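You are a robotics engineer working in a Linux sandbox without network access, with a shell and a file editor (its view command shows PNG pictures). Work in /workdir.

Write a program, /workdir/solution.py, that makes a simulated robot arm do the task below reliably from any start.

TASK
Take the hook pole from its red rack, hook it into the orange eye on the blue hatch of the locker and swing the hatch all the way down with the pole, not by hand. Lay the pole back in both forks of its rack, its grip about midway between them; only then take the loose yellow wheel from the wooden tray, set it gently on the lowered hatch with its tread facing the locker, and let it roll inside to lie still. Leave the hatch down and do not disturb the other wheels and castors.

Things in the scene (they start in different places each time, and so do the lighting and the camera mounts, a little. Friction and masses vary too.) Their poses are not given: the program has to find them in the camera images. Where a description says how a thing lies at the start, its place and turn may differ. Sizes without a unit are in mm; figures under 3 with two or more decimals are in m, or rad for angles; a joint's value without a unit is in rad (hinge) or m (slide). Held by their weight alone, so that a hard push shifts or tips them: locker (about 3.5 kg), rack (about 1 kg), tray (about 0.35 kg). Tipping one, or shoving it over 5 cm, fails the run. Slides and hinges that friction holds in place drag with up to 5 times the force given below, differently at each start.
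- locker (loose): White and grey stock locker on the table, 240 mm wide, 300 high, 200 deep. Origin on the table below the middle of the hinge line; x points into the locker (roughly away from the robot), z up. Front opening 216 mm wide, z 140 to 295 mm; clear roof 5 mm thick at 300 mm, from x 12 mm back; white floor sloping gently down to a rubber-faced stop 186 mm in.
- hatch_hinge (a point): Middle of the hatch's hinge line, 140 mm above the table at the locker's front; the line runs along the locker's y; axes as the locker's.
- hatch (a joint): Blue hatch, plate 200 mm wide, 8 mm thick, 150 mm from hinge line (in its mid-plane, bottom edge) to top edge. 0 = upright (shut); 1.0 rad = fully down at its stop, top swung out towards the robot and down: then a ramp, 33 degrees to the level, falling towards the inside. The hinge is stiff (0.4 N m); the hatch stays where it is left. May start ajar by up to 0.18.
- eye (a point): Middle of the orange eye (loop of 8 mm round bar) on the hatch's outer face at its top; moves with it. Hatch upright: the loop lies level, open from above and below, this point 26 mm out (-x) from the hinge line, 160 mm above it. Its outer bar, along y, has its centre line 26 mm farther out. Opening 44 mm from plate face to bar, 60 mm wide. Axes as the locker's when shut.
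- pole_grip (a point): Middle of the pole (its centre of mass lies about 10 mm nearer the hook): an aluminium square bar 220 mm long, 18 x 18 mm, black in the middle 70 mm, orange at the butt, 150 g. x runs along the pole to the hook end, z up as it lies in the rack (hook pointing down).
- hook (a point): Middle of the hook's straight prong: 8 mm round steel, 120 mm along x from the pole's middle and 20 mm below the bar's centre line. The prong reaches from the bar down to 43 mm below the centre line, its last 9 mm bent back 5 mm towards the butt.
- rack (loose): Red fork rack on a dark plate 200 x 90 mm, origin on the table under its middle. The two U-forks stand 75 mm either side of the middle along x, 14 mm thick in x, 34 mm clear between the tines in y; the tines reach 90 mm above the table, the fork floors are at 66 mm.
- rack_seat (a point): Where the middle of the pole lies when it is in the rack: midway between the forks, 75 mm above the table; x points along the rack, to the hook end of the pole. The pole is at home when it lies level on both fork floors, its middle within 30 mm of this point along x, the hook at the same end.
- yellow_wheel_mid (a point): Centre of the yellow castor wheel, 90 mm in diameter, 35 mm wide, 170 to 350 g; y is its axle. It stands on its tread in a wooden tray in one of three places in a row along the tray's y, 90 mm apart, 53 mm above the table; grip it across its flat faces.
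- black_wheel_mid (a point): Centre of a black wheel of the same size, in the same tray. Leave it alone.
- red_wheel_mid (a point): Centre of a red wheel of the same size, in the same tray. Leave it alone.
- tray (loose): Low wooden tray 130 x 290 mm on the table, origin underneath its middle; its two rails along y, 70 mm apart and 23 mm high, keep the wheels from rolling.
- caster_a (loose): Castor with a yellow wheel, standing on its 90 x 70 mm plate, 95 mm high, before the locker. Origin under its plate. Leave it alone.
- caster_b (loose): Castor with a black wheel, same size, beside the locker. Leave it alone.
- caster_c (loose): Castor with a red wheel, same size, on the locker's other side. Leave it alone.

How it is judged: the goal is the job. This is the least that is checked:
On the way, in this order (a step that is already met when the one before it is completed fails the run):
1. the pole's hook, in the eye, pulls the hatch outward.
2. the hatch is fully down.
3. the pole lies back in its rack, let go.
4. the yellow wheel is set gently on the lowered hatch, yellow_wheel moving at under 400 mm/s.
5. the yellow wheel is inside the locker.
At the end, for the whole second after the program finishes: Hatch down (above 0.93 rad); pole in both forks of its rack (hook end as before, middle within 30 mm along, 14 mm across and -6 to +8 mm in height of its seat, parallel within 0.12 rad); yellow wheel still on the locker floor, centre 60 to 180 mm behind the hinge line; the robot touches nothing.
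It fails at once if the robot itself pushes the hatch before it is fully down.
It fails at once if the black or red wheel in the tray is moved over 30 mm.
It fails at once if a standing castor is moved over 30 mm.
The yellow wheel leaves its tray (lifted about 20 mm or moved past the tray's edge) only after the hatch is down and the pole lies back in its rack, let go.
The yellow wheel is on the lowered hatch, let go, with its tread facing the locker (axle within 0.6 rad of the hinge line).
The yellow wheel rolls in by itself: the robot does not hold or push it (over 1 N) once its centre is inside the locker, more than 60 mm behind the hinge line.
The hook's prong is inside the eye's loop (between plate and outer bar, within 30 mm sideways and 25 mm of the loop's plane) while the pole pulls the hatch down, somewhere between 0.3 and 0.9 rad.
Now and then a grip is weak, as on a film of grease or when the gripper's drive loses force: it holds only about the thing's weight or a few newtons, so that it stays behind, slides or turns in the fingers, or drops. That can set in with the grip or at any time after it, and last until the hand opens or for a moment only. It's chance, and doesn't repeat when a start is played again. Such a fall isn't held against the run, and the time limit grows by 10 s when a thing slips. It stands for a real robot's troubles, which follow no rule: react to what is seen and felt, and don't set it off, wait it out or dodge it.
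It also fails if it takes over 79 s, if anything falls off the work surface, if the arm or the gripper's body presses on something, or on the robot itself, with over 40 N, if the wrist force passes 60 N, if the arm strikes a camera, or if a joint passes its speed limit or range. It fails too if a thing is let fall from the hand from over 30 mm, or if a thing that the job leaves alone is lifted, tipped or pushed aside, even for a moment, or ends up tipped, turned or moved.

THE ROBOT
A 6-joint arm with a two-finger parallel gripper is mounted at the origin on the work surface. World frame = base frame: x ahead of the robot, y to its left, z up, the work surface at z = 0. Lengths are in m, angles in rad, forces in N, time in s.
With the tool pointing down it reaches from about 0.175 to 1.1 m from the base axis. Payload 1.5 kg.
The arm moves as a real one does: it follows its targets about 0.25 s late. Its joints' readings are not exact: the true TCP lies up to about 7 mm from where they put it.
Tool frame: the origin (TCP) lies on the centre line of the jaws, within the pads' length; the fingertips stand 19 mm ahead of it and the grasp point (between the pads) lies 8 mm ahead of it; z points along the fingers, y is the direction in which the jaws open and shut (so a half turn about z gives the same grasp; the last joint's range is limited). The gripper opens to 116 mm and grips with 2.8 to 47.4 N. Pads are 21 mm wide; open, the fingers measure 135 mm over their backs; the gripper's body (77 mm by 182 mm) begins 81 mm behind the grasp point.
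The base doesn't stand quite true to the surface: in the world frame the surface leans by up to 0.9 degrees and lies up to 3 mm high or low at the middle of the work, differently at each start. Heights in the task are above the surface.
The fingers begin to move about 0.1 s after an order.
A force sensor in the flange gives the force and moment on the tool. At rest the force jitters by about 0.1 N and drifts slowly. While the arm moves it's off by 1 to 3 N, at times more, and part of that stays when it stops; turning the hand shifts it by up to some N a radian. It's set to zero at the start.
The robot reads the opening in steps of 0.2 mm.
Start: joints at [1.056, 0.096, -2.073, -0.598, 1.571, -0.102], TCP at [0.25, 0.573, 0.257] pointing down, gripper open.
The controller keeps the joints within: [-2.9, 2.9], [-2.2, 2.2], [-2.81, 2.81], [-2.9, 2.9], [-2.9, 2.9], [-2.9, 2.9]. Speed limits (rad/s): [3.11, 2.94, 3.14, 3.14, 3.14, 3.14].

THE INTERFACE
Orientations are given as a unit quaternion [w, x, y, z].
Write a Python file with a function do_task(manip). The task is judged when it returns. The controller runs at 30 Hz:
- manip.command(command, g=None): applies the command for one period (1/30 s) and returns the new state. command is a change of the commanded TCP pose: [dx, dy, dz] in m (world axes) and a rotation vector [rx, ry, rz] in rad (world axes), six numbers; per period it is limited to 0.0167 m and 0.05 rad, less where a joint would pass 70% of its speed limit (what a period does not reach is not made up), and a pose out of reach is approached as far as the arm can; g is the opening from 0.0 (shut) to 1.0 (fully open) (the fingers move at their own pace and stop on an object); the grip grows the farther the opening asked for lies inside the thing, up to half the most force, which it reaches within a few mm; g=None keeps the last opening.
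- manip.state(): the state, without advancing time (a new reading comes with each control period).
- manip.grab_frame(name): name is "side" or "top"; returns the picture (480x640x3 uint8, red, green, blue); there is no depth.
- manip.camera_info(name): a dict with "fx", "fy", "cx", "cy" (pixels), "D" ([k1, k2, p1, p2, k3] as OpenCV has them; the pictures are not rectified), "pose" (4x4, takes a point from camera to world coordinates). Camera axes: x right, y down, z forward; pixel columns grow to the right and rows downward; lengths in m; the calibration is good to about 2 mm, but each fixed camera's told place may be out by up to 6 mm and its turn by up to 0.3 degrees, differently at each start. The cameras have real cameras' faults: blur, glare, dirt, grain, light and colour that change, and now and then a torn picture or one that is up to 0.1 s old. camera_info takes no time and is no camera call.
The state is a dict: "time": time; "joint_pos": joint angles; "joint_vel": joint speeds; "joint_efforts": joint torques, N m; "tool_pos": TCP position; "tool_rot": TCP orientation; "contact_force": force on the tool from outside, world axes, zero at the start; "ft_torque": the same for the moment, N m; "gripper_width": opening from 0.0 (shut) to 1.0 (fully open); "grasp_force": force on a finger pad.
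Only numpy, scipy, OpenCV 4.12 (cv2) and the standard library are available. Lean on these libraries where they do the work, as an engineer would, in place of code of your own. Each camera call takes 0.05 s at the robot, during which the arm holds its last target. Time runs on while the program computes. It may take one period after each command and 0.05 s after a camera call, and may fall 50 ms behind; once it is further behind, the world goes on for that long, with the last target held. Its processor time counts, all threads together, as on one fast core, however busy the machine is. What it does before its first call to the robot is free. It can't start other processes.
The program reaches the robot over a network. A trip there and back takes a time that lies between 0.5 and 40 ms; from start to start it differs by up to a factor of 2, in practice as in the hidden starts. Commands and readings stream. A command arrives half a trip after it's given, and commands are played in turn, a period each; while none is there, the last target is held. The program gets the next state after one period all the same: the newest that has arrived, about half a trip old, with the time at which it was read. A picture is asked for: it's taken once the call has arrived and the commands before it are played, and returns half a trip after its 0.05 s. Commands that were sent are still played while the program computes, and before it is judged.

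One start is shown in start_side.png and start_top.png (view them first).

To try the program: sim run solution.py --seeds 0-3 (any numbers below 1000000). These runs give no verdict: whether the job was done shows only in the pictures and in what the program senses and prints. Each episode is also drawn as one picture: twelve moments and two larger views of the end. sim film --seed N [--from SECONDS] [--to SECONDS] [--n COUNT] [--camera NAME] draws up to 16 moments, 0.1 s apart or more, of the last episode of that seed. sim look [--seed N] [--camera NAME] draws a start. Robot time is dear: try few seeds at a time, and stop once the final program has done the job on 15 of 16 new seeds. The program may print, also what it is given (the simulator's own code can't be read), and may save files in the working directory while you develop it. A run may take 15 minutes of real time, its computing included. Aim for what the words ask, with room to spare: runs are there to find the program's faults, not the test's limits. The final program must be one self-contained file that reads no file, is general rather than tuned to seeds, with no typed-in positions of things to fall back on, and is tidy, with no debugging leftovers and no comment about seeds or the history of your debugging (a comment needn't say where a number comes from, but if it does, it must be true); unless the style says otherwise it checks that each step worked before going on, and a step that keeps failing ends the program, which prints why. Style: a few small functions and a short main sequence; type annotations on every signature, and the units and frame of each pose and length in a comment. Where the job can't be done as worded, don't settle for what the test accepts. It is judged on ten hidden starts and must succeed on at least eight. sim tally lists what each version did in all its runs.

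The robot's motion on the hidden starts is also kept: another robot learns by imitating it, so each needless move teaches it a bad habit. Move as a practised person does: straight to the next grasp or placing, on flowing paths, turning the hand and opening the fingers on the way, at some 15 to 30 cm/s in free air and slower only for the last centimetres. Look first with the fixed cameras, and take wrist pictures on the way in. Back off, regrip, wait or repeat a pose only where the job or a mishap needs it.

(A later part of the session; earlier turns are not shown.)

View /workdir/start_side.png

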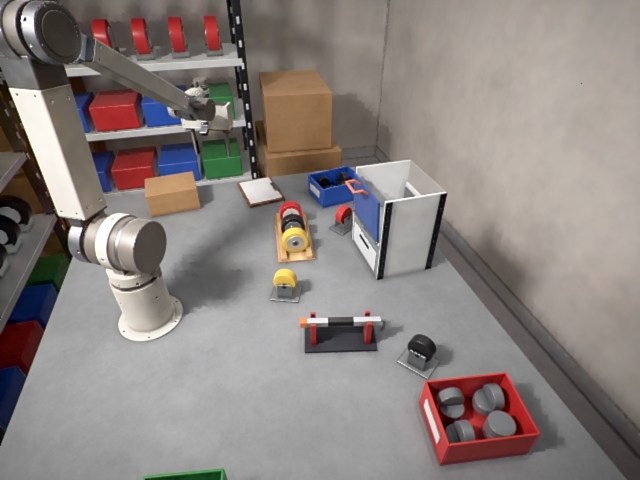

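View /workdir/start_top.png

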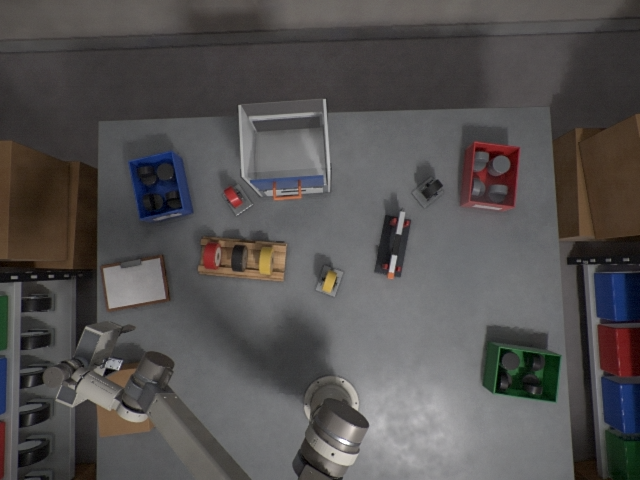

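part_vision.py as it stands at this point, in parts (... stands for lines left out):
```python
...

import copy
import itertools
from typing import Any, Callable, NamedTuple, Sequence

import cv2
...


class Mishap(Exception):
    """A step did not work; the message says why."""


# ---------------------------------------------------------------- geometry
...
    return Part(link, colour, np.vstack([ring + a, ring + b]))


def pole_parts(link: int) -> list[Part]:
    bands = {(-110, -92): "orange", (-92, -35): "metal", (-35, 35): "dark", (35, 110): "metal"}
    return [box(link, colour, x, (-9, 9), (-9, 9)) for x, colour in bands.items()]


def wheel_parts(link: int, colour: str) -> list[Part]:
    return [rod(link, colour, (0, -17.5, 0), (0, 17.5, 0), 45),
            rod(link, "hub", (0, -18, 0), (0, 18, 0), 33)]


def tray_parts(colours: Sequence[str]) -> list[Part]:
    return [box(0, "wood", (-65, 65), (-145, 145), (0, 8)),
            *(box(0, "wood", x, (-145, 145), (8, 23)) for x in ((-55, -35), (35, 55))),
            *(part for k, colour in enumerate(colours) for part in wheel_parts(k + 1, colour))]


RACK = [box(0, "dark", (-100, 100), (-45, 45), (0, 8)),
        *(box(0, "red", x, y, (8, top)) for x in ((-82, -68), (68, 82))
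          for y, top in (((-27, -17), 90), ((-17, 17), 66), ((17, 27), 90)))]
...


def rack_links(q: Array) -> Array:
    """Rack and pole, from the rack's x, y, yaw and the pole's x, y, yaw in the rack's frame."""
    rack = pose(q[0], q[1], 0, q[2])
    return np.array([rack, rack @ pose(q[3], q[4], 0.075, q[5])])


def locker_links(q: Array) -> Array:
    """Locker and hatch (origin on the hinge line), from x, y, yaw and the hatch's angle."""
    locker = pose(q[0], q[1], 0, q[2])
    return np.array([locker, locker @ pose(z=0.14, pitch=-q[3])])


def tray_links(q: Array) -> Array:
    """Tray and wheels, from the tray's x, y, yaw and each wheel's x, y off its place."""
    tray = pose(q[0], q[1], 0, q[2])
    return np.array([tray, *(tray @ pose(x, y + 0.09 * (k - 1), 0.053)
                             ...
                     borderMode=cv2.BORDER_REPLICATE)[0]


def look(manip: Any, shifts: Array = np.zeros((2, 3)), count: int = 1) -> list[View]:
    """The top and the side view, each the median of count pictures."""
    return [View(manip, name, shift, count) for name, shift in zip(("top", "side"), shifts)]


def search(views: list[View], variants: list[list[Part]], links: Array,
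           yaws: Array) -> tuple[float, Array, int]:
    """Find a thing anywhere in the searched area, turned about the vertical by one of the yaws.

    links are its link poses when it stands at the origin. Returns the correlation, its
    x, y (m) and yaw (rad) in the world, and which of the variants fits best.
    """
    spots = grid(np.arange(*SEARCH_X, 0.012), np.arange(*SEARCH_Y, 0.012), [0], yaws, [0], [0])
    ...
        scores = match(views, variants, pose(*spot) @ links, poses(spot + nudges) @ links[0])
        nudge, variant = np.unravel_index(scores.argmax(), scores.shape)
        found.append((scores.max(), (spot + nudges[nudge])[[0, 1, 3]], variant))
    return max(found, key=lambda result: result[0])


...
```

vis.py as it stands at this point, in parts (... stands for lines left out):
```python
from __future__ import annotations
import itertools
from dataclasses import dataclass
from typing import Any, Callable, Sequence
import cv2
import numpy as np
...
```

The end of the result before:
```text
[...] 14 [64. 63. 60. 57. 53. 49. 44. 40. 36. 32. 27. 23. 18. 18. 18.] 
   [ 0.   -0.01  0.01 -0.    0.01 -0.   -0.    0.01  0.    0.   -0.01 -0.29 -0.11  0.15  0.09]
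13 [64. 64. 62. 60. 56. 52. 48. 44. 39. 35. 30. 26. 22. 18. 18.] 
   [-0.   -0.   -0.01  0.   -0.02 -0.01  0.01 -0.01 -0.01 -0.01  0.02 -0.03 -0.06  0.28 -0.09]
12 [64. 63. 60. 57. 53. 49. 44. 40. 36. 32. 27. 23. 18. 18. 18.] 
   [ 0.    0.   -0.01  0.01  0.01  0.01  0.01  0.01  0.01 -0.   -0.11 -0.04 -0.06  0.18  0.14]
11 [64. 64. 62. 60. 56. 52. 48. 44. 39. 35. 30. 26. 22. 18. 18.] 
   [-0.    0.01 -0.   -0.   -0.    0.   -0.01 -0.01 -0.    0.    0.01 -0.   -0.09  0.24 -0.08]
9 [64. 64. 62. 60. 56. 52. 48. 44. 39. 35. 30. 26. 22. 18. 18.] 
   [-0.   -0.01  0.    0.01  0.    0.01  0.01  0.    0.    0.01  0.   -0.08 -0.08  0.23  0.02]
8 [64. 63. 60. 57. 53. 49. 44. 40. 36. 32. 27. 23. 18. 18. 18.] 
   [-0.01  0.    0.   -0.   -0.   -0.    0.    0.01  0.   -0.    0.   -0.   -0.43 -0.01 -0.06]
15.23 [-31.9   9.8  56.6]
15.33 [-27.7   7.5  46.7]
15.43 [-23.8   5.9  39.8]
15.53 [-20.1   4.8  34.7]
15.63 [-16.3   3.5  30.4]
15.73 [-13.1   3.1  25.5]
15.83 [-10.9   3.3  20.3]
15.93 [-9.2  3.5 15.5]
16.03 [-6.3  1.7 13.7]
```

```bash
cd /workdir; python3 - <<'E'
from plot import *
import glob
for f in sorted(glob.glob('logs/s*.pkl')):
    s=f[6:-4]; rows,_,_=pickle.load(open(f,'rb'))
    g=np.array([r[1] for r in rows]); F=np.array([r[2]['grasp_force'] for r in rows]); w=np.array([r[2]['gripper_width'] for r in rows])*116
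    k=np.convolve(g==0,np.ones(20),'full')[:len(g)]==20
    print(s,F[k].min().round(1),np.unique(w[k].round(0)))
E
sim tally
```

```text
0 23.2 [18. 35.]
1 23.6 [18. 35.]
11 23.6 [18.]
12 23.6 [18. 35.]
13 23.5 [18. 35.]
14 23.6 [18. 35.]
15 23.6 [18. 35.]
16 23.6 [18. 35.]
17 23.6 [18. 35.]
2 23.0 [18. 36.]
3 23.6 [18. 35.]
4 23.7 [18. 35.]
5 23.7 [18.]
7 23.6 [18. 35.]
8 23.7 [18.]
9 23.2 [18. 35.]
version 1, grab.py: 2 runs, on seeds 0-1; peak wrist force 0 N, highest fall 0 mm, largest shift of a thing to be left alone 0 mm
version 2, grab.py: 12 runs, on seeds 0-11; peak wrist force 0 N, highest fall 0 mm, largest shift of a thing to be left alone 0 mm
version 3, dev.py: 1 runs, on seeds 7; peak wrist force 19 N, highest fall 5 mm, largest shift of a thing to be left alone 0 mm
version 4, dev.py: 6 runs, on seeds 0-5; peak wrist force 44 N, highest fall 6 mm, largest shift of a thing to be left alone 0 mm
version 5, dev.py: 4 runs, on seeds 4-5,8-9; peak wrist force 8 N, highest fall 5 mm, largest shift of a thing to be left alone 0 mm
version 6, dev.py: 8 runs, on seeds 9,11-17; peak wrist force 26 N, highest fall 6 mm, largest shift of a thing to be left alone 0 mm
The program as it stands hasn't run.
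```

```bash
cd /workdir; python3 - <<'E'
s=open('part_vision.py').read()
def cut(a,b,new):
    global s
    i=s.index(a); j=s.index(b,i) if b else len(s); s=s[:i]+new+s[j:]
s=s.replace("Callable, NamedTuple, Sequence","Callable, Sequence")
s=s.replace('''    """A step did not work; the message says why."""
''','''    """A step did not work, but may if it is tried again; the message says why."""


class Stop(Exception):
    """The job cannot go on; the message says why."""
''')
s=s.replace("yaws: Array) -> tuple[float, Array, int]:","yaws: Array) -> list[tuple[float, Array, int]]:")
s=s.replace("""Returns the correlation, its
    x, y (m) and yaw (rad) in the world, and which of the variants fits best.""","""Returns the three likeliest places,
    best first, each as the correlation, x, y (m) and yaw (rad) in the world, and the variant.""")
s=s.replace("return max(found, key=lambda result: result[0])","return sorted(found, key=lambda place: -place[0])")
s=s.replace('''def pole_parts(link: int) -> list[Part]:
''','''def pole_parts(link: int) -> list[Part]:
    """The pole's banded bar; origin at its middle, x towards the hook."""
''').replace('''colour: str) -> list[Part]:
    return [rod''','''colour: str) -> list[Part]:
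    """A wheel; origin at its centre, y along its axle."""
    return [rod''').replace('''def tray_parts(colours: Sequence[str]) -> list[Part]:
''','''def tray_parts(colours: Sequence[str]) -> list[Part]:
    """The tray, with wheels of these colours in order along its y."""
''').replace('RACK = [box','# Spans and points in mm, each in the frame of its link (see the *_links functions).\nRACK = [box')
s=s.replace('"""Rack and pole, from the rack\'s x, y, yaw and the pole\'s x, y, yaw in the rack\'s frame."""','"""Poses of rack and pole, from x, y (m), yaw of the rack (world) and the pole (rack frame)."""')
s=s.replace('"""Locker and hatch (origin on the hinge line), from x, y, yaw and the hatch\'s angle."""','"""Poses of locker and hatch (origin on the hinge), from x, y (m, world), yaw, hatch angle."""')
s=s.replace('"""Tray and wheels, from the tray\'s x, y, yaw and each wheel\'s x, y off its place."""','"""Poses of tray and wheels, from x, y (m, world), yaw and each wheel\'s x, y off its place."""')
s=s.replace('''def look(manip: Any, shifts: Array = np.zeros((2, 3)), count: int = 1)''','''def look(manip: Any, shifts: Array, count: int = 1)''')
open('part_vision.py','w').write(s)
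E
cat > part_task.py <<'E'
# ---------------------------------------------------------------- the scene

def locate(views: list[View], name: str, variants: list[list[Part]],
           links_of: Callable[[Array], Array], joints: Sequence[float],
           spread: Sequence[float]) -> tuple[Array, Array, int]:
    """A standing thing's parameters, the cameras' shifts (m, world) at it, and its variant."""
    score, spot, index = search(views, variants, links_of(np.r_[0, 0, 0, joints]),
                                around(0.6, 0.15))[0]
    if score < 0.3:
        raise Stop(f"cannot find the {name} in the pictures")
    q, shifts = refine(views, variants[index], links_of, np.r_[spot, joints],
                       [0.02, 0.02, 0.1, *spread])
    return q, shifts, index


class Scene:
    """Where the things are (poses in the world). pole and wheel are None while not known."""

    def __init__(self, manip: Any) -> None:
        self.manip = manip
        self.backdrop = views = look(manip, np.zeros((2, 3)), 3)
        q, self.rack_shifts, _ = locate(views, "rack", [RACK + pole_parts(1)], rack_links,
                                        [0, 0, 0], [0.008, 0.004, 0.02])
        self.rack, self.pole = rack_links(q)
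        q, self.locker_shifts, _ = locate(views, "locker", [LOCKER], locker_links, [0.09], [0.1])
        self.locker_spot, self.angle = q[:3], q[3]  # the locker's x, y, yaw; the hatch's angle
        orders = list(itertools.permutations(("yellow", "red", "dark")))
        q, self.tray_shifts, order = locate(views, "tray", [tray_parts(o) for o in orders],
                                            tray_links, [0] * 6, [0.003] * 6)
        self.tray, *wheels = tray_links(q)
        self.wheel = wheels[orders[order].index("yellow")]

    def locker_at(self, angle: float) -> Array:
        """Poses (world) of locker and hatch with the hatch at angle (rad)."""
        return locker_links(np.r_[self.locker_spot, angle])


def see_hatch(views: list[View], scene: Scene, low: float, high: float) -> float:
    """The hatch's angle (rad), which lies between low and high."""
    angles = np.arange(max(low, 0), high, 0.01)
    trials = scene.locker_at(0)[1] @ poses(grid([0], [0], [0], [0], -angles, [0]))
    hatch = scene.locker_at(high - 0.1)[1]
    return angles[match(views, [HATCH], np.array([hatch, hatch]), trials).argmax()]


def see_locker(views: list[View], scene: Scene, most: float) -> None:
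    """Update the locker's place and the hatch's angle, which is about most (rad) or less."""
    guess = np.r_[scene.locker_spot, see_hatch(views, scene, scene.angle - 0.3, most + 0.1)]
    q, _ = refine(views, LOCKER, locker_links, guess, [0.01, 0.01, 0.05, 0.05], 0.1)
    scene.locker_spot, scene.angle = q[:3], q[3]
    print("locker", q) #DBG


def see_grip(views: list[View], scene: Scene, hand: Array, grip: Array) -> Array:
    """The grip on the pole, which may have slid or turned in the hand (world) from this grip."""
    views = [view.without(backdrop) for view, backdrop in zip(views, scene.backdrop)]
    parts, links = pole_parts(0) + GRIPPER, np.array([hand @ inv(grip), hand])
    best = expected = coords(grip)
    for slides, lifts, turns in ((around(0.09, 0.006), around(0.008, 0.008), around(1.6, 0.05)),
                                 (around(0.006, 0.002), around(0.004, 0.002), around(0.06, 0.015))):
        rows = best + grid(slides, [0], lifts, [0], turns, [0])
        surprise = np.log1p((((rows - expected) / (0.006, 1, 0.004, 1, 0.12, 1)) ** 2).sum(1))
        scores = match(views, [parts], links, hand @ inv(poses(rows)), 200)[:, 0]
        best = rows[(scores - 0.03 * surprise).argmax()]
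    print("see_grip", (best - expected).round(3), scores.max().round(2)) #DBG
    return pose(*best)


def see_pole_at_home(scene: Scene, count: int) -> bool:
    """Update the pole's pose from count pictures; True if it lies in both forks, about midway."""
    views = look(scene.manip, scene.rack_shifts, count)
    seat, hatch = scene.rack @ pose(z=0.075), scene.locker_at(scene.angle)[1]
    mask = [box(-1, "hidden", (-6, 6), (-103, 103), (0, 153))]  # the hatch
    rows = grid(around(0.06, 0.005), around(0.021, 0.003), [0], around(0.12, 0.04), [0], [0])
    scores = match(views, [pole_parts(0) + mask], np.array([seat, hatch]), seat @ poses(rows))[:, 0]
    scores -= 0.03 * np.log1p(((rows[:, [0, 1, 3]] / (0.008, 0.004, 0.04)) ** 2).sum(1))
    guess = np.r_[coords(scene.rack)[[0, 1, 3]], rows[scores.argmax(), [0, 1, 3]]]
    q, _ = refine(views, RACK + pole_parts(1) + mask, lambda q: np.r_[rack_links(q), [hatch]],
                  guess, [0.003, 0.003, 0.02, 0.01, 0.005, 0.03], 0.1)
    print("in_rack", scores.max().round(2), guess[3:].round(3), (q - np.r_[guess[:3], 0, 0, 0]).round(4)) #DBG
    scene.pole = rack_links(q)[1] if scores.max() > 0.3 else None
    return scene.pole is not None and abs(q[3]) < 0.024 and abs(q[4]) + 0.075 * abs(q[5]) < 0.013


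def see_loose_wheel(scene: Scene) -> Array:
    """The pose (world) of the yellow wheel, after it has slipped, in the tray or on the table."""
    views, parts = look(scene.manip, scene.tray_shifts, 3), wheel_parts(0, "yellow")
    found = []
    for lie, yaws in ((pose(z=0.049), around(1.5, 0.25)), (pose(z=0.018, roll=np.pi / 2), [0])):
        for score, (x, y, yaw), _ in search(views, [parts], lie[None], yaws):
            wheel = (pose(x, y, 0, yaw) @ lie)[None]
            in_tray = (np.abs(apply(inv(scene.tray), (x, y, 0))[:2]) < (0.02, 0.145)).all()
            # The castor's yellow wheel looked the same at the start.
            new = score > match(scene.backdrop, [parts], wheel, wheel).item() + 0.2
            print("  wheel?", round(score, 2), coords(wheel[0]), in_tray, new) #DBG
            if score > 0.4 and (in_tray or new):
                found.append((score, raised(wheel[0], 0.004 if in_tray else -0.004)))
    if not found:
        raise Stop("cannot find the yellow wheel that slipped")
    wheel = max(found, key=lambda place: place[0])[1]
    if abs(wheel[2, 1]) > 0.5:
        raise Stop("the yellow wheel has fallen flat and cannot be gripped across its faces")
    q, _ = refine(views, parts, lambda q: (wheel @ pose(q[0], q[1], 0, q[2]))[None], np.zeros(3),
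                  [0.005, 0.005, 0.1], 0.1)
    return wheel @ pose(q[0], q[1], 0, q[2])


def see_wheel_inside(scene: Scene) -> Array | None:
    """x, y (m, locker frame) of the yellow wheel, seen through the roof; None if it is not in."""
    view = View(scene.manip, "top", scene.locker_shifts[0], 1)
    spots = grid(np.arange(0.005, 0.2, 0.003), around(0.105, 0.003), [0.19])
    yellow = read(view.image, view.project(apply(scene.locker_at(0)[0], spots)))[:, 2]
    yellow -= np.median(yellow)
    peak = np.percentile(yellow, 97)
    if peak < 12:
        return None
    print("inside", round(peak), np.average(spots[:, :2], axis=0, weights=np.clip(yellow / peak - 0.4, 0, 0.4)).round(4)) #DBG
    return np.average(spots[:, :2], axis=0, weights=np.clip(yellow / peak - 0.4, 0, 0.4))


# ---------------------------------------------------------------- the arm

PERIOD = 1 / 30  # s
FAST, MEDIUM, SLOW, CREEP = 0.28, 0.15, 0.07, 0.035  # m/s
TURN_RATE = 0.9  # rad/s
STROKE = 0.116  # m between the pads when fully open
Leg = tuple[Array, float]  # a hand pose (world) and the speed (m/s) on the way to it


def smooth_path(start: Array, legs: Sequence[Leg], settle: float) -> Array:
    """The hand's coordinates (world) for each period: from start along the legs, with rounded
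    corners, and then at rest for settle (s)."""
    points = np.array([start, *(coords(frame) for frame, _ in legs)])
    steps = np.diff(points, axis=0)
    durations = np.maximum(np.linalg.norm(steps[:, :3], axis=1) / [speed for _, speed in legs],
                           np.linalg.norm(steps[:, 3:], axis=1) / TURN_RATE)
    times = np.r_[0, np.cumsum(durations + 1e-6)]
    window = np.hanning(13)[1:-1] / np.hanning(13).sum()
    ticks = np.arange(-9, (times[-1] + settle) / PERIOD + 11) * PERIOD
    return np.transpose([np.convolve(np.interp(ticks, times, column), window, "valid")
                         for column in points.T])


class Arm:
    """Streams smooth paths of the hand to the robot, and watches the grip and the force."""

    def __init__(self, manip: Any) -> None:
        self.manip, self.state = manip, manip.state()
        self.bias = np.zeros(3)  # m, world: where the joints put a point, less where cameras do
        self.target = coords(self.hand)  # the hand's commanded coordinates, world
        self.opening = STROKE  # m, commanded
        self.held = 0.0  # m, width of the thing in the hand; 0 when it is empty
        self.wrenches = [np.zeros(6)] * 20  # the readings so far: N and N m, hand frame

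    @property
    def hand(self) -> Array:
        """The hand's pose (world)."""
        frame = pose(*self.state["tool_pos"] - self.bias)
        frame[:3, :3] = Rotation.from_quat(self.state["tool_rot"], scalar_first=True).as_matrix()
        return frame @ np.diag([1, -1, -1, 1])

    @property
    def width(self) -> float:
        """Gap between the pads (m)."""
        return self.state["gripper_width"] * STROKE

    @property
    def firm(self) -> bool:
        """Whether the pads press with most of their force."""
        return self.state["grasp_force"] > 15

    def wrench(self, count: int = 2, ago: int = 0) -> Array:
        """Mean force (N) and moment (N m), hand frame, over count periods that ended ago back."""
        return np.mean(self.wrenches[-ago - count:][:count], axis=0)

    def jolt(self) -> float:
        """Rise (N), over the last 0.3 s, of the force that pushes back along the fingers."""
        return (self.wrench(2) - self.wrench(5, 6))[2]

    def step(self, target: Array) -> None:
        """Command the hand's coordinates (world) for one period."""
        old, new = Rotation.from_euler("ZYX", [self.target[3:], target[3:]])
        change = np.r_[target[:3] - self.target[:3], (new * old.inv()).as_rotvec()]
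        self.state, self.target = self.manip.command(change, self.opening / STROKE), target
        world = np.array([self.state["contact_force"], self.state["ft_torque"]])
        self.wrenches.append((world @ self.hand[:3, :3]).ravel())

    def wait(self, duration: float, until: Callable[[], bool] = lambda: False) -> None:
        """Hold the target for duration (s), or until until() holds."""
        for _ in range(round(duration / PERIOD)):
            self.step(self.target)
            if until():
                return

    def halt(self) -> None:
        """Take back the lead that the target has on the hand."""
        here = coords(self.hand)
        lead = np.linalg.norm((here - self.target).reshape(2, 3), axis=1)  # m and rad
        for target in np.linspace(self.target, here, int(max(lead / (0.012, 0.03))) + 2)[1:]:
            self.step(target)

    def move(self, *legs: Leg, until: Callable[[], bool] = lambda: False,
             settle: float = 0.0) -> bool:
        """Follow the legs, then wait settle (s) for the hand to arrive.

        Returns True, with the hand still under way, as soon as until() holds.
        """
        path, rest = smooth_path(self.target, legs, settle), np.median(self.wrenches[-20:], axis=0)
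        index = 0
        while index < len(path):
            before = self.state["time"]
            self.step(path[index])
            if self.width < self.held - 0.006:
                self.held = 0.0
                self.halt()
                raise Mishap("it slipped out of the fingers")
            if until():
                return True
            if np.linalg.norm((self.wrench(3) - rest)[:3]) > 28:
                self.halt()
                raise Stop("the hand ran into something")
            # On a slow stretch, make up the time that a picture took, so that the motion flows.
            late = index + 3 < len(path) and self.state["time"] - before > 2.5 * PERIOD
            index += 3 if late and np.abs(path[index + 3] - path[index]).max() < 0.008 else 1
        return False

    def close_gently(self, width: float) -> float:
        """Close on a thing of this width (m) that slides between the pads.

        Returns how far (m, along the hand's y) it lay off the middle: the pad that meets it first
        puts a moment on the wrist from then on.
        """
        gaps, twists = [], []
        while self.opening > width - 0.008:
            self.opening = min(self.opening, width + 0.032) - 0.0018
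            self.step(self.target)
            if width + 0.0005 < self.width:
                gaps.append((self.width + 0.001 - width) / 2)
                twists.append(self.wrench(1)[3])
        twists = np.clip(twists - np.median(twists[:8]), -0.15, 0.15)
        evidence = np.cumsum(twists[::-1])[::-1] / np.sqrt(np.arange(len(twists), 0, -1))
        onset = np.abs(evidence).argmax()
        print("  close", (np.array(gaps) * 1000).round(0), twists.round(2)) #DBG
        return np.sign(evidence[onset]) * gaps[onset] if abs(evidence[onset]) > 0.06 else 0.0

    def grasp(self, width: float) -> None:
        """Close the fingers and check that they hold a thing of this width (m) firmly."""
        self.opening = 0.0
        self.wait(0.9, lambda: self.firm)
        self.wait(2 * PERIOD)
        if abs(self.width - width) > 0.004 or not self.firm:
            self.release(width + 0.045)
            raise Mishap("the fingers got no firm hold")
        self.held = width

    def release(self, opening: float) -> None:
        """Open the fingers to opening (m), and wait until they are clear of the thing."""
        clear = min(self.width + 0.01, opening - 0.002)
        self.opening, self.held = opening, 0.0
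        self.wait(0.6, lambda: self.width > clear)

    def correct(self, error: Array) -> None:
        """Allow from now on for things lying error (m, world) from where they were seen."""
        self.bias = self.bias + error
        self.target = self.target - np.r_[error, 0, 0, 0]


# ---------------------------------------------------------------- keeping clear of things

MARGIN = 0.022  # m of clearance that a free move aims for
FLOOR = 0.088  # m, world z: a free move keeps MARGIN above this, and so above wheels and castors
# Points (m) on the hand, the pole and the wheel, each in its own frame.
HAND_POINTS = np.vstack([grid((-0.038, 0.038), around(0.091, 0.013), (0.073, 0.11, 0.145)),
                         grid((-0.011, 0.011), (-0.048, 0, 0.048), (-0.019, 0.03)),
                         grid([-0.07], (-0.02, 0.02), [0.065]),
                         grid([0.035], (-0.035, 0.035), (0.19, 0.24))])
POLE_POINTS = np.vstack([grid(np.linspace(-0.11, 0.124, 9), (-0.009, 0.009), (-0.009, 0.009)),
                         [[0.12, 0, -0.043]]])
WHEEL_POINTS = np.array([[0.045 * np.cos(a), y, 0.045 * np.sin(a)]
                         for a in np.arange(12) * np.pi / 6 for y in (-0.018, 0.018)])
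NOTHING = np.zeros((0, 3))


def elbow_room(hands: Array) -> float:
    """Least distance (m), over hand poses (N, 4, 4, world), from the fourth joint to the ball
    round the shoulder that the elbow's limit keeps it out of. The lengths (m) are the arm's."""
    up = hands[:, :3, 2]
    x, y, z = (hands[:, :3, 3] + 0.222 * up).T  # the fifth joint
    radius = np.sqrt(np.maximum(x ** 2 + y ** 2 - 0.064 ** 2, 0))  # in the arm's plane
    bearing = np.arctan2(y, x) - np.arctan2(0.064, radius)
    lean = np.arctan2(up[:, 0] * np.cos(bearing) + up[:, 1] * np.sin(bearing), up[:, 2])
    return np.hypot(radius - 0.169 * np.cos(lean), z + 0.169 * np.sin(lean) - 0.287).min() - 0.16


def clearance(stops: Sequence[Array], load: Array, scene: Scene, angle: float,
              floor: float = -1.0, count: int = 6) -> float:
    """Least room (m) on a straight way through hand poses (world): to the locker with its hatch
    at angle (rad), to the height floor (m), and to the elbow's limit. load (m, hand frame)
    outlines what the hand carries."""
    rows = [coords(stop) for stop in stops]
    hands = poses(np.vstack([np.linspace(a, b, count) for a, b in zip(rows, rows[1:])]))
    points = np.vstack([HAND_POINTS, load]) @ hands[:, :3, :3].transpose(0, 2, 1)
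    points = (points + hands[:, None, :3, 3]).reshape(-1, 3)
    locker, hatch = scene.locker_at(angle)
    gaps = [points[:, 2].min() - floor, elbow_room(hands)]
    for frame, centre, half in ((locker, (0.1, 0, 0.15), (0.102, 0.123, 0.152)),  # boxes, m
                                (hatch, (0, 0, 0.075), (0.004, 0.1, 0.075)),
                                (hatch, (-0.03, 0, 0.155), (0.026, 0.038, 0.009))):
        outside = np.abs(apply(inv(frame), points) - centre) - half
        gaps.append(np.min(np.linalg.norm(np.maximum(outside, 0), axis=1)
                           + np.minimum(outside.max(1), 0)))
    return min(gaps)


def dock(scene: Scene, thing: Array, points: Array, grips: Sequence[Array], height: float,
         angle: float, held: Array | None = None) -> tuple[Array, list[Array]]:
    """Choose how to reach a thing's place (world) that the hatch, at angle (rad), may overhang.

    points (m) outline the thing in its frame. The way in starts height (m) above it and, if need
    be, back along its x. If it is brought there with the grip held, the hand changes from that
    to the chosen grip on the way. Returns the first of the grips that leaves room, or else the
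    roomiest, and the hand's three poses (world) along the way in.
    """
    options = []
    for grip, back in itertools.product(grips, (0, 0.03, 0.06, 0.1)):
        first = grip if held is None else held
        half = pose(*(coords(first) + coords(grip)) / 2)
        way = [raised(thing @ pose(-back) @ first, height),
               raised(thing @ pose(-min(back, 0.02)) @ half, 0.04), thing @ grip]
        room = min(clearance(way[:2], apply(inv(first), points), scene, angle),
                   clearance(way[1:], apply(inv(grip), points), scene, angle))
        options.append((room if room >= MARGIN else room - 0.0001 * len(options), grip, way))
        if room >= MARGIN:
            break
    best = max(options, key=lambda option: option[0]) #DBG
    print("dock", round(best[0], 3), coords(best[1])[4].round(2), (coords(best[2][0]) - coords(best[2][2]))[:3].round(3)) if len(options) > 1 else 0 #DBG
    return max(options, key=lambda option: option[0])[1:]


def route(start: Array, goal: Array, scene: Scene, load: Array = NOTHING) -> list[Leg]:
    """Fast legs between hand poses (world): straight if that is clear, else by a short detour."""
    def room(*stops: Array, count: int) -> float:
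        return clearance(stops, load, scene, scene.angle, FLOOR, count)

    wanted = min(MARGIN, room(start, goal, count=2)) - 0.003
    a, b = coords(start), coords(goal)
    detours = grid(np.arange(-0.15, 0.07, 0.03), [0], (0, 0.03, 0.07), [0], [0], [0])  # m, world
    vias = np.vstack([a + share * (b - a) + detours for share in (0.2, 0.5, 0.8)])
    length = np.linalg.norm((vias - a)[:, :3], axis=1) + np.linalg.norm((vias - b)[:, :3], axis=1)
    best, best_room = [], room(start, goal, count=30)
    for via in poses(vias[length.argsort()]):
        if best_room >= wanted:
            break
        if (via_room := room(start, via, goal, count=14)) > best_room:
            best, best_room = [via], via_room
    print("route", len(best), round(best_room, 3), round(wanted, 3)) if best_room < 0.015 else 0 #DBG
    return [(frame, FAST) for frame in (*best, goal)]


def travel(arm: Arm, scene: Scene, goal: Array) -> list[Leg]:
    """Legs that lift the empty hand out from among the things and bring it to goal (world)."""
    x, y, z, yaw, pitch, roll = arm.target
    if z > 0.125:
        return route(pose(*arm.target), goal, scene)
    _, way = dock(scene, pose(x, y, z, yaw), NOTHING, [pose(pitch=pitch, roll=roll)],
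                  0.165 - z, scene.angle)
    return [(way[1], MEDIUM), (way[0], FAST), *route(way[0], goal, scene)]


def reach_in(arm: Arm, scene: Scene, way: list[Array], opening: float) -> None:
    """Bring the empty hand to the end of a way in (world), setting the opening (m) as it goes."""
    arm.opening = opening
    along, across, up = np.abs(apply(inv(way[2]), arm.hand[:3, 3]))
    astride = along < 0.06 and across < 0.01 and up < 0.03
    legs = [] if astride else [*travel(arm, scene, way[0]), (raised(way[1], -0.015), MEDIUM)]
    arm.move(*legs, (way[2], SLOW), settle=0.12)


def stand_back(arm: Arm, scene: Scene) -> None:
    """Draw the empty hand towards the base, out of the cameras' way."""
    x, y = arm.target[:2]
    share = max(np.hypot(x, y) - 0.2, 0.28) / np.hypot(x, y)
    arm.release(0.07)
    arm.move(*travel(arm, scene, pose(share * x, share * y, 0.25)), settle=0.2)


# ---------------------------------------------------------------- the pole and the hatch

POLE_WIDTH, POLE_OPENING = 0.018, 0.064  # m
EYE_BAR = (-0.052, 0, 0.16)  # m, hatch frame: middle of the eye's outer bar
ON_PRONG = (0.112, 0, -0.02)  # m, pole frame: where that bar's middle is as the pull begins
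PULL_PITCH = 0.27  # rad, hook end up; any steeper and the butt could reach a castor
HATCH_DOWN = 0.96  # rad: seen at this angle or more, the hatch is at its stop


def pole_grip(pitch: float, along: float = 0.01) -> Array:
    """A grip on the pole, along (m) from its middle, with the hand pitched (rad)."""
    return pose(along, 0, -0.005, pitch=pitch) @ pose(z=0.008)


def hooked(scene: Scene, angle: float, ahead: float = 0, above: float = 0) -> Array:
    """The pole's pose (world) with its prong on the eye's bar, the hatch being at angle (rad).

    ahead and above (m, pole frame) move the pole from there.
    """
    bar = pose(*apply(scene.locker_at(angle)[1], EYE_BAR), scene.locker_spot[2], -PULL_PITCH)
    return bar @ pose(*np.subtract((ahead, 0, above), ON_PRONG))


def take_pole(arm: Arm, scene: Scene) -> tuple[Array, list[Array]]:
    """Grasp the pole at its centre of mass. Returns the grip and the way in (world)."""
    pulled = hooked(scene, 1.05, -0.005, -0.01)
    grips = [grip for grip in map(pole_grip, (0, 0.15, -0.15, 0.3, -0.3))
             if elbow_room((pulled @ grip)[None]) > 0.018] or [pole_grip(0.4)]
    grip, _ = dock(scene, scene.pole, POLE_POINTS, grips, 0.085, 1.0)  # must fit on the way back
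    _, way = dock(scene, scene.pole, POLE_POINTS, [grip], 0.085, scene.angle)
    reach_in(arm, scene, way, POLE_OPENING)
    offset = arm.close_gently(POLE_WIDTH)
    print("offset", round(offset, 4)) #DBG
    # Beyond the forks' play of 8 mm the fingers have pushed the rack part of the way along.
    arm.correct(arm.hand[:3, 1] * (offset + np.clip(offset, -0.008, 0.008)) / 2)
    arm.grasp(POLE_WIDTH)
    scene.pole = None
    return grip, way


def carry_to_eye(arm: Arm, scene: Scene, grip: Array, way: list[Array]) -> Array | None:
    """Bring the hook over the eye. Returns the grip as seen if the pole has slipped, else None."""
    over = hooked(scene, scene.angle, 0.012, 0.05) @ grip
    arm.move((way[1], MEDIUM), (way[0], FAST),
             *route(way[0], over, scene, apply(inv(grip), POLE_POINTS)), settle=0.12)
    for count in (1, 3):  # bad news is checked with more pictures
        seen = see_grip(look(scene.manip, scene.locker_shifts, count), scene, arm.hand, grip)
        slide, _, _, _, turn, _ = np.abs(coords(seen) - coords(grip))
        if slide < 0.014 and turn < 0.2 and arm.firm:
            return None
    return seen


class Pull:
    """Hooks the pole into the eye from above, swings the hatch down and lifts the hook out."""

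    def __init__(self, arm: Arm, scene: Scene, grip: Array) -> None:
        self.arm, self.scene, self.grip = arm, scene, grip
        self.ahead = 0.0  # m, pole frame: where the prong met the bar, less where it should have
        self.slack = 0.0  # N m: the wrist's moment before the prong meets the bar
        self.lag = 0.0  # rad by which the hatch was last seen to trail the hand
        self.periods = itertools.count(1)

    def bar(self) -> Array:
        """Where (m, world) the eye's bar is if the prong is on it."""
        return apply(self.arm.hand @ inv(self.grip), np.subtract(ON_PRONG, (self.ahead, 0, 0)))

    def angle(self) -> float:
        """The hatch's angle (rad) if it follows the hand."""
        x, _, z = apply(inv(self.scene.locker_at(0)[1]), self.bar())
        return np.arctan2(-x, z) - np.arctan2(-EYE_BAR[0], EYE_BAR[2])

    def tug(self, count: int = 1, ago: int = 0) -> float:
        """Moment (N m) of the pull about the wrist, which is far less noisy than its force."""
        return self.slack - self.arm.wrench(count, ago)[4]

    def slipping(self) -> bool:
        return self.lag > 0.13 or not self.arm.firm

    def over(self) -> bool:
        """Whether the hatch has met its stop or the pole slides in the fingers."""
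        angle = self.angle()
        # A light pull is either an easy hinge or a weak grip; only a picture tells which.
        if next(self.periods) % 9 == 0 and self.tug(2) < 1.0 and angle < 0.97:
            for _ in range(2):
                side = View(self.scene.manip, "side", self.scene.locker_shifts[1], 1)
                self.lag = angle - see_hatch([side], self.scene, angle - 0.35, angle + 0.1)
                print("  lag", round(angle, 2), round(self.lag, 2), round(self.tug(), 2)) if self.lag > .06 else 0 #DBG
                if not self.slipping():
                    break
        return self.slipping() or (angle > 1.0 and self.tug() - self.tug(4, 4) > 0.17)

    def hook_in(self) -> bool:
        """Lower the prong into the eye and draw it back; True once it is felt to meet the bar."""
        scene, start = self.scene, self.scene.angle
        self.arm.move((hooked(scene, start, 0.017, 0.03) @ self.grip, MEDIUM),
                      (hooked(scene, start, 0.017) @ self.grip, SLOW))
        self.slack = self.arm.wrench(4)[4]
        met = self.arm.move(*((hooked(scene, a) @ self.grip, SLOW) for a in (start, start + 0.15)),
                            until=lambda: self.angle() > start - 0.085 and self.tug() > 0.2)
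        bar = apply(scene.locker_at(start)[1], EYE_BAR)
        self.ahead = (self.bar() - bar) @ hooked(scene, start)[:3, 0] + 0.001
        print("ahead", met, round(self.ahead, 4), self.arm.state["time"]) #DBG
        return met

    def swing(self) -> None:
        """Follow the eye's arc until the hatch stops. Bearing down on the bar more and more as it
        sinks lessens the level pull, which could tip the locker."""
        angles = np.linspace(min(self.scene.angle + 0.13, 1.0), 1.11, 16)
        felt = ( #DBG
        self.arm.move(*((hooked(self.scene, a, self.ahead, -0.008 * a) @ self.grip,
                         SLOW if a < 1.0 else CREEP) for a in angles), until=self.over, settle=0.1)
        ) #DBG
        print("pulled", felt, round(self.angle(), 3), round(self.tug(), 2), self.arm.state["time"]) #DBG
        self.arm.halt()

    def unhook(self, ahead: float) -> None:
        """Move the prong ahead (m, pole frame) to the middle of the eye and lift it out."""
        pole = self.arm.hand @ inv(self.grip)
        stops = ((0.45 * ahead, 0.008, 0.045), (ahead, 0.018, SLOW), (ahead, 0.035, SLOW),
                 (ahead - 0.014, 0.074, MEDIUM))  # x, z (m, pole frame) and speed (m/s)
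        self.arm.move(*((pole @ pose(x, 0, z) @ self.grip, v) for x, z, v in stops), settle=0.1)

    def run(self) -> float:
        """Returns the most (rad) that the hatch's angle can now be."""
        if not self.hook_in():
            self.unhook(0.035)
            return self.scene.angle + 0.15
        self.swing()
        if not self.slipping():
            self.unhook(0.016)
            return 1.0
        # Nudging the hook against the plate slides the pole back to where it balances.
        reached = min(self.angle() - self.lag, 1.0)
        self.arm.move((hooked(self.scene, reached, self.ahead + 0.032) @ self.grip, SLOW),
                      settle=0.15)
        self.unhook(-0.015)
        return reached


def lower_hatch(arm: Arm, scene: Scene, grip: Array, way: list[Array]) -> Array:
    """Take the pole to the eye and pull the hatch down. Returns the grip as last seen."""
    if (slipped := carry_to_eye(arm, scene, grip, way)) is not None:
        print("the pole has shifted in the fingers")
        return slipped
    most = Pull(arm, scene, grip).run()
    for count in (1, 3):  # bad news is checked with more pictures
        views = look(scene.manip, scene.locker_shifts, count)
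        see_locker(views, scene, most)
        seen = see_grip(views, scene, arm.hand, grip)
        if scene.angle >= HATCH_DOWN and np.abs(seen - grip)[0, 3] < 0.014 and seen[0] @ grip[0] > 0.96:
            break
    return seen


def rack_pole(arm: Arm, scene: Scene, grip: Array) -> None:
    """Lay the pole, held with this grip, in its rack and let go."""
    along, _, _, _, pitch, _ = coords(grip @ pose(z=-0.008))
    seat = scene.rack @ pose(np.clip(along, -0.045, 0.045) - along, 0, 0.075)
    # Where the hand cannot lean as the grip asks, the forks turn the pole level between the pads.
    lean = np.clip(pitch, -0.6, 0.6)
    grips = [pole_grip(p, along) for p in np.arange(lean, -0.7, -0.15)]
    _, way = dock(scene, seat, POLE_POINTS, grips, 0.085, scene.angle, grips[0])
    droop = 0.12 * abs(np.sin(pitch - lean))  # m, of the pole's lower end
    legs = route(arm.hand, raised(way[0], droop), scene, apply(inv(grip), POLE_POINTS))
    for sidestep in (0, 0.008, -0.008):  # m, rack's y: tried in turn if the pole meets a tine
        low, down = pose(*sidestep * seat[:3, 1]) @ way[1:]
        low = raised(low, droop)
        arm.move(*legs, (low, MEDIUM), (raised(down, 0.012), 0.05), (down, CREEP), settle=0.15,
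                 until=lambda: arm.hand[2, 3] < low[2, 3] and arm.jolt() > 8)
        arm.halt()
        print("landed", round(arm.hand[2, 3] - down[2, 3], 4), arm.state["time"]) #DBG
        if arm.hand[2, 3] - down[2, 3] < 0.009:
            arm.release(POLE_OPENING)
            scene.pole = seat
            return
        arm.move((low, SLOW))
        legs = []
    raise Stop("the pole will not go down into its forks")


def use_pole(arm: Arm, scene: Scene) -> None:
    """Take the pole, lower the hatch with it unless that is down already, and put it back."""
    if scene.pole is None:
        stand_back(arm, scene)
        if see_pole_at_home(scene, 3) and scene.angle >= HATCH_DOWN:
            return
        if scene.pole is None:
            raise Stop("the pole has fallen and does not lie on its rack")
    grip, way = take_pole(arm, scene)
    if scene.angle < HATCH_DOWN:
        grip = lower_hatch(arm, scene, grip, way)
    else:
        arm.move((way[1], MEDIUM), (way[0], MEDIUM), settle=0.2)
    rack_pole(arm, scene, grip)
    if scene.angle < HATCH_DOWN:
        raise Mishap("the hatch is not down yet")


# ---------------------------------------------------------------- the wheel

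WHEEL_WIDTH, WHEEL_OPENING = 0.035, 0.08  # m


def wheel_grip(pitch: float) -> Array:
    """A grip across the wheel's faces at its axle, with the hand pitched (rad)."""
    return pose(pitch=pitch) @ pose(z=0.008)


def over_ramp(scene: Scene, up_slope: float, gap: float) -> Array:
    """The hand's pose (world) that holds the wheel up_slope (m) from the hinge line, with its
    tread gap (m) off the lowered hatch. The hand leans away from the roof."""
    centre = apply(scene.locker_at(1.0)[1], (0.049 + gap, 0, up_slope))
    return pose(*centre, scene.locker_spot[2]) @ wheel_grip(-0.3)


def take_wheel(arm: Arm, scene: Scene) -> tuple[Array, list[Array]]:
    """Grasp the yellow wheel, if the pole is seen at home. Returns the grip and the way in."""
    grips = [wheel_grip(pitch) for pitch in (0, -0.2, 0.2, -0.4, -0.6)]
    grip, way = dock(scene, scene.wheel, WHEEL_POINTS, grips, 0.11, scene.angle)
    reach_in(arm, scene, way, WHEEL_OPENING)
    arm.opening = 0.0
    arm.wait(PERIOD)  # the fingers close while the cameras check the rack, now in plain view
    if not (see_pole_at_home(scene, 1) or see_pole_at_home(scene, 3)):
        arm.release(WHEEL_OPENING)
        persist(use_pole, arm, scene)
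        raise Mishap("the pole had to be seen to first")
    scene.wheel = None
    arm.grasp(WHEEL_WIDTH)
    return grip, way


def set_on_hatch(arm: Arm, scene: Scene, grip: Array, way: list[Array]) -> None:
    """Carry the wheel to the hatch, lower it until it touches, let go and draw back."""
    down = over_ramp(scene, 0.068, 0)
    legs = route(way[0], over_ramp(scene, 0.14, 0.04), scene, apply(inv(grip), WHEEL_POINTS))

    def touches() -> bool:
        gap = np.linalg.norm(arm.hand[:3, 3] - down[:3, 3])  # m; a wheel that slid touches early
        return gap < 0.07 and arm.jolt() > (2 if gap < 0.016 else 5)

    touched = arm.move((way[1], MEDIUM), (way[0], FAST), *legs, (raised(down, 0.02), MEDIUM),
                       (raised(down, -0.025), 0.028), until=touches)
    arm.halt()
    print("touch", touched, round(arm.hand[2, 3] - down[2, 3], 4), arm.state["time"]) #DBG
    if not touched and arm.firm:
        print("the wheel has met the hatch without a jolt")
    arm.release(WHEEL_OPENING)
    arm.move((over_ramp(scene, 0.15, 0.04), MEDIUM))


def await_rest(arm: Arm, scene: Scene) -> None:
    """Watch the wheel until it lies still, well inside the locker."""
    track = []
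    for _ in range(25):
        spot = see_wheel_inside(scene)
        track = [] if spot is None else [*track[-3:], spot]
        if len(track) == 4 and np.ptp(track, axis=0).max() < 0.002 and spot[0] > 0.06:
            return
        arm.wait(0.2)
    raise Mishap("the wheel has not come to rest inside the locker")


def roll_wheel_in(arm: Arm, scene: Scene) -> None:
    """Take the yellow wheel, set it on the lowered hatch and see it roll inside."""
    if scene.wheel is None:
        stand_back(arm, scene)
        if see_wheel_inside(scene) is None:
            scene.wheel = see_loose_wheel(scene)
    if scene.wheel is not None:
        set_on_hatch(arm, scene, *take_wheel(arm, scene))
    await_rest(arm, scene)


# ---------------------------------------------------------------- the job

def persist(step: Callable[[Arm, Scene], None], arm: Arm, scene: Scene) -> None:
    """Do a step, trying it up to three times."""
    for _ in range(3):
        try:
            return step(arm, scene)
        except Mishap as why:
            print(f"{step.__name__}: {why}")
    raise Stop(f"{step.__name__} keeps failing")


def do_task(manip: Any) -> None:
    np.set_printoptions(precision=3, suppress=True, linewidth=250) #DBG
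    try:
        scene, arm = Scene(manip), Arm(manip)
        print(coords(scene.pole)[:4], scene.locker_spot, round(scene.angle, 3), coords(scene.wheel)[:4]) #DBG
        persist(use_pole, arm, scene)
        persist(roll_wheel_in, arm, scene)
        print("done: hatch down, pole in its rack, wheel at rest inside")
    except Stop as why:
        print(f"stopped: {why}")
E
cat part_vision.py part_task.py > p2.py; ./run.sh p2.py 17-19;  ./run.sh p2.py 11; ./run.sh p2.py 1
```

```text
seed 17: ran (30.7 s, 1.17 s of it while the program computed)
  peaks (forces smoothed over 0.04 s; joint_speed as a share of its limit): {'wrist_N': 6.78, 'joint_speed': 0.26}
  printed:
    [ 0.459 -0.263  0.075  0.117] [ 0.683 -0.151 -0.034] 0.059 [ 0.438  0.364  0.053 -0.006]
    dock 0.025 -0.15 [0.    0.    0.085]
      close [24. 24. 24. 23. 21. 19. 17. 15. 13. 12. 11. 10.  9.  8.  7.  6.  5.  4.  3.  2.  1.] [-0.01 -0.    0.   -0.    0.    0.01 -0.    0.    0.   -0.01  0.01 -0.01 -0.   -0.   -0.01 -0.01 -0.05 -0.04 -0.06 -0.04 -0.03]
    offset -0.0049
    see_grip [ 0.002  0.    -0.002  0.    -0.02   0.   ] 0.65
    ahead True 0.0019 9.6833
    pulled True 1.127 1.73 12.65
    locker [ 0.68  -0.152 -0.031  1.01 ]
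    see_grip [ 0.002  0.    -0.002  0.     0.15   0.   ] 0.72
    dock 0.026 -0.15 [0.001 0.    0.085]
    landed 0.002 16.9667
    in_rack 0.66 [0. 0. 0.] [-0.    -0.     0.002  0.002  0.001  0.007]
    touch True -0.0087 26.3417
    inside 66 [ 0.123 -0.029]
    inside 69 [ 0.136 -0.008]
    inside 66 [0.153 0.022]
    inside 45 [0.164 0.051]
    inside 43 [0.167 0.059]
    inside 42 [0.167 0.059]
    inside 42 [0.167 0.059]
    inside 42 [0.167 0.059]
    done: hatch down, pole in its rack, wheel at rest inside
seed 18: ran (30.55 s, 1.11 s of it while the program computed)
  peaks (forces smoothed over 0.04 s; joint_speed as a share of its limit): {'wrist_N': 8.65, 'joint_speed': 0.29}
  printed:
    [ 0.334 -0.386  0.075 -0.011] [ 0.687 -0.024 -0.099] 0.195 [0.576 0.31  0.053 0.196]
      close [24. 24. 24. 23. 21. 19. 17. 15. 13. 12. 11. 10.  9.  8.  7.  6.  5.  4.  3.  2.  1.] [ 0.    0.01 -0.   -0.   -0.01 -0.    0.01  0.01  0.01  0.01  0.01 -0.01  0.02  0.    0.   -0.05 -0.07 -0.06 -0.05 -0.05 -0.06]
    offset -0.0057
    see_grip [ 0.004  0.    -0.002  0.     0.03   0.   ] 0.66
    ahead True 0.0034 10.7
    pulled True 1.115 1.53 13.3667
    locker [ 0.685 -0.023 -0.096  1.005]
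    see_grip [ 0.004  0.    -0.002  0.     0.185  0.   ] 0.7
    landed 0.0026 18.2167
    in_rack 0.54 [ 0.005 -0.003  0.   ] [ 0.     0.     0.003  0.004 -0.002  0.004]
    touch True 0.001 26.9833
    inside 44 [ 0.135 -0.012]
    inside 42 [ 0.142 -0.004]
    inside 31 [ 0.143 -0.004]
    inside 42 [ 0.142 -0.004]
    inside 42 [ 0.142 -0.004]
    done: hatch down, pole in its rack, wheel at rest inside
seed 19: ran (29.42 s, 1.07 s of it while the program computed)
  peaks (forces smoothed over 0.04 s; joint_speed as a share of its limit): {'wrist_N': 14.06, 'joint_speed': 0.27}
  printed:
    [ 0.45  -0.249  0.075 -0.093] [ 0.702  0.162 -0.104] 0.074 [0.359 0.229 0.053 0.15 ]
      close [24. 24. 24. 23. 22. 20. 18. 16. 14. 12. 11. 10.  9.  8.  7.  6.  5.  4.  3.  2.  1.] [-0.02  0.01  0.    0.   -0.02  0.   -0.   -0.    0.   -0.01  0.   -0.02 -0.01 -0.01 -0.01 -0.15 -0.01 -0.04 -0.03 -0.04 -0.04]
    offset -0.0059
    see_grip [0.004 0.    0.    0.    0.05  0.   ] 0.72
    ahead True 0.012 10.275
      lag 0.72 0.08 0.45
      lag 0.88 0.1 0.34
    pulled False 1.146 0.06 13.3333
    locker [ 0.701  0.163 -0.099  0.993]
    see_grip [0.006 0.    0.006 0.    0.28  0.   ] 0.74
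    route 1 0.015 0.014
    landed 0.0035 18.2917
    in_rack 0.73 [ 0.005 -0.003  0.   ] [ 0.     0.001  0.004  0.005 -0.002  0.009]
    touch True 0.0005 26.075
    inside 70 [0.139 0.011]
    inside 66 [0.139 0.011]
    inside 69 [0.139 0.011]
    inside 71 [0.139 0.011]
    done: hatch down, pole in its rack, wheel at rest inside
seed 17 drawn, picture: /workdir/pics/film_36_17.png
seed 18 drawn, picture: /workdir/pics/film_36_18.png
seed 19 drawn, picture: /workdir/pics/film_36_19.png
3 run
seed 11: ran (29.52 s, 0.88 s of it while the program computed)
  peaks (forces smoothed over 0.04 s; joint_speed as a share of its limit): {'wrist_N': 6.46, 'joint_speed': 0.27}
  printed:
    [0.375 0.371 0.075 0.231] [ 0.663 -0.096 -0.115] 0.06 [ 0.355 -0.217  0.053 -0.053]
      close [24. 24. 24. 23. 21. 19. 17. 15. 13. 12. 11. 10.  9.  8.  7.  6.  5.  4.  3.  2.  1.] [-0.01 -0.01 -0.    0.01  0.02 -0.    0.    0.   -0.   -0.    0.    0.   -0.01  0.   -0.01 -0.   -0.01 -0.02 -0.11 -0.07 -0.07]
    offset -0.0031
    see_grip [-0.002  0.     0.     0.     0.065  0.   ] 0.33
    ahead True -0.0023 8.5167
    pulled False 1.147 0.88 11.6167
    locker [ 0.659 -0.097 -0.106  0.998]
    see_grip [-0.002  0.     0.004  0.     0.235  0.   ] 0.48
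    landed 0.0024 16.4917
    in_rack 0.58 [0. 0. 0.] [ 0.    -0.     0.001 -0.     0.     0.006]
    touch True 0.0036 24.4667
    inside 15 [0.142 0.003]
    inside 55 [0.136 0.002]
    inside 21 [0.137 0.003]
    inside 18 [0.139 0.003]
    inside 48 [0.136 0.002]
    inside 38 [0.136 0.002]
    inside 29 [0.136 0.002]
    inside 16 [0.137 0.003]
    done: hatch down, pole in its rack, wheel at rest inside
seed 11 drawn, picture: /workdir/pics/film_37_11.png
1 run
seed 1: ran (28.25 s, 1.24 s of it while the program computed)
  peaks (forces smoothed over 0.04 s; joint_speed as a share of its limit): {'wrist_N': 9.32, 'joint_speed': 0.26}
  printed:
    [ 0.488 -0.338  0.075  0.014] [0.725 0.025 0.104] 0.061 [ 0.496  0.464  0.053 -0.079]
      close [24. 24. 24. 23. 22. 20. 18. 16. 14. 12. 11. 10.  9.  8.  7.  6.  5.  4.  3.  2.  1.] [ 0.   -0.01 -0.   -0.    0.01  0.01 -0.    0.    0.01  0.01  0.02  0.01  0.   -0.15 -0.03 -0.01 -0.02 -0.01 -0.03 -0.06 -0.08]
    offset -0.0077
    see_grip [ 0.006  0.    -0.002  0.    -0.05   0.   ] 0.5
    ahead True 0.0039 10.55
    pulled True 1.119 1.62 13.4833
    locker [0.722 0.024 0.107 0.987]
    see_grip [ 0.004  0.    -0.002  0.     0.13   0.   ] 0.61
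    route 1 0.014 0.014
    landed 0.0026 18.0833
    in_rack 0.72 [0.005 0.    0.   ] [-0.    -0.     0.003  0.005 -0.001 -0.002]
    roll_wheel_in: it slipped out of the fingers
      wheel? 0.52 [ 0.421 -0.006  0.049  0.7    0.     0.   ] False False
      wheel? 0.38 [ 0.495  0.469  0.049 -0.1    0.     0.   ] True False
      wheel? 0.33 [0.673 0.349 0.049 0.55  0.    0.   ] False False
      wheel? 0.22 [0.5   0.269 0.018 0.    0.    1.571] False False
      wheel? 0.14 [ 0.649  0.231  0.018 -0.15   0.     1.571] False False
      wheel? 0.09 [ 0.709  0.128  0.018 -0.15   0.     1.571] False False
    stopped: cannot find the yellow wheel that slipped
seed 1 drawn, picture: /workdir/pics/film_38_1.png
1 run
```

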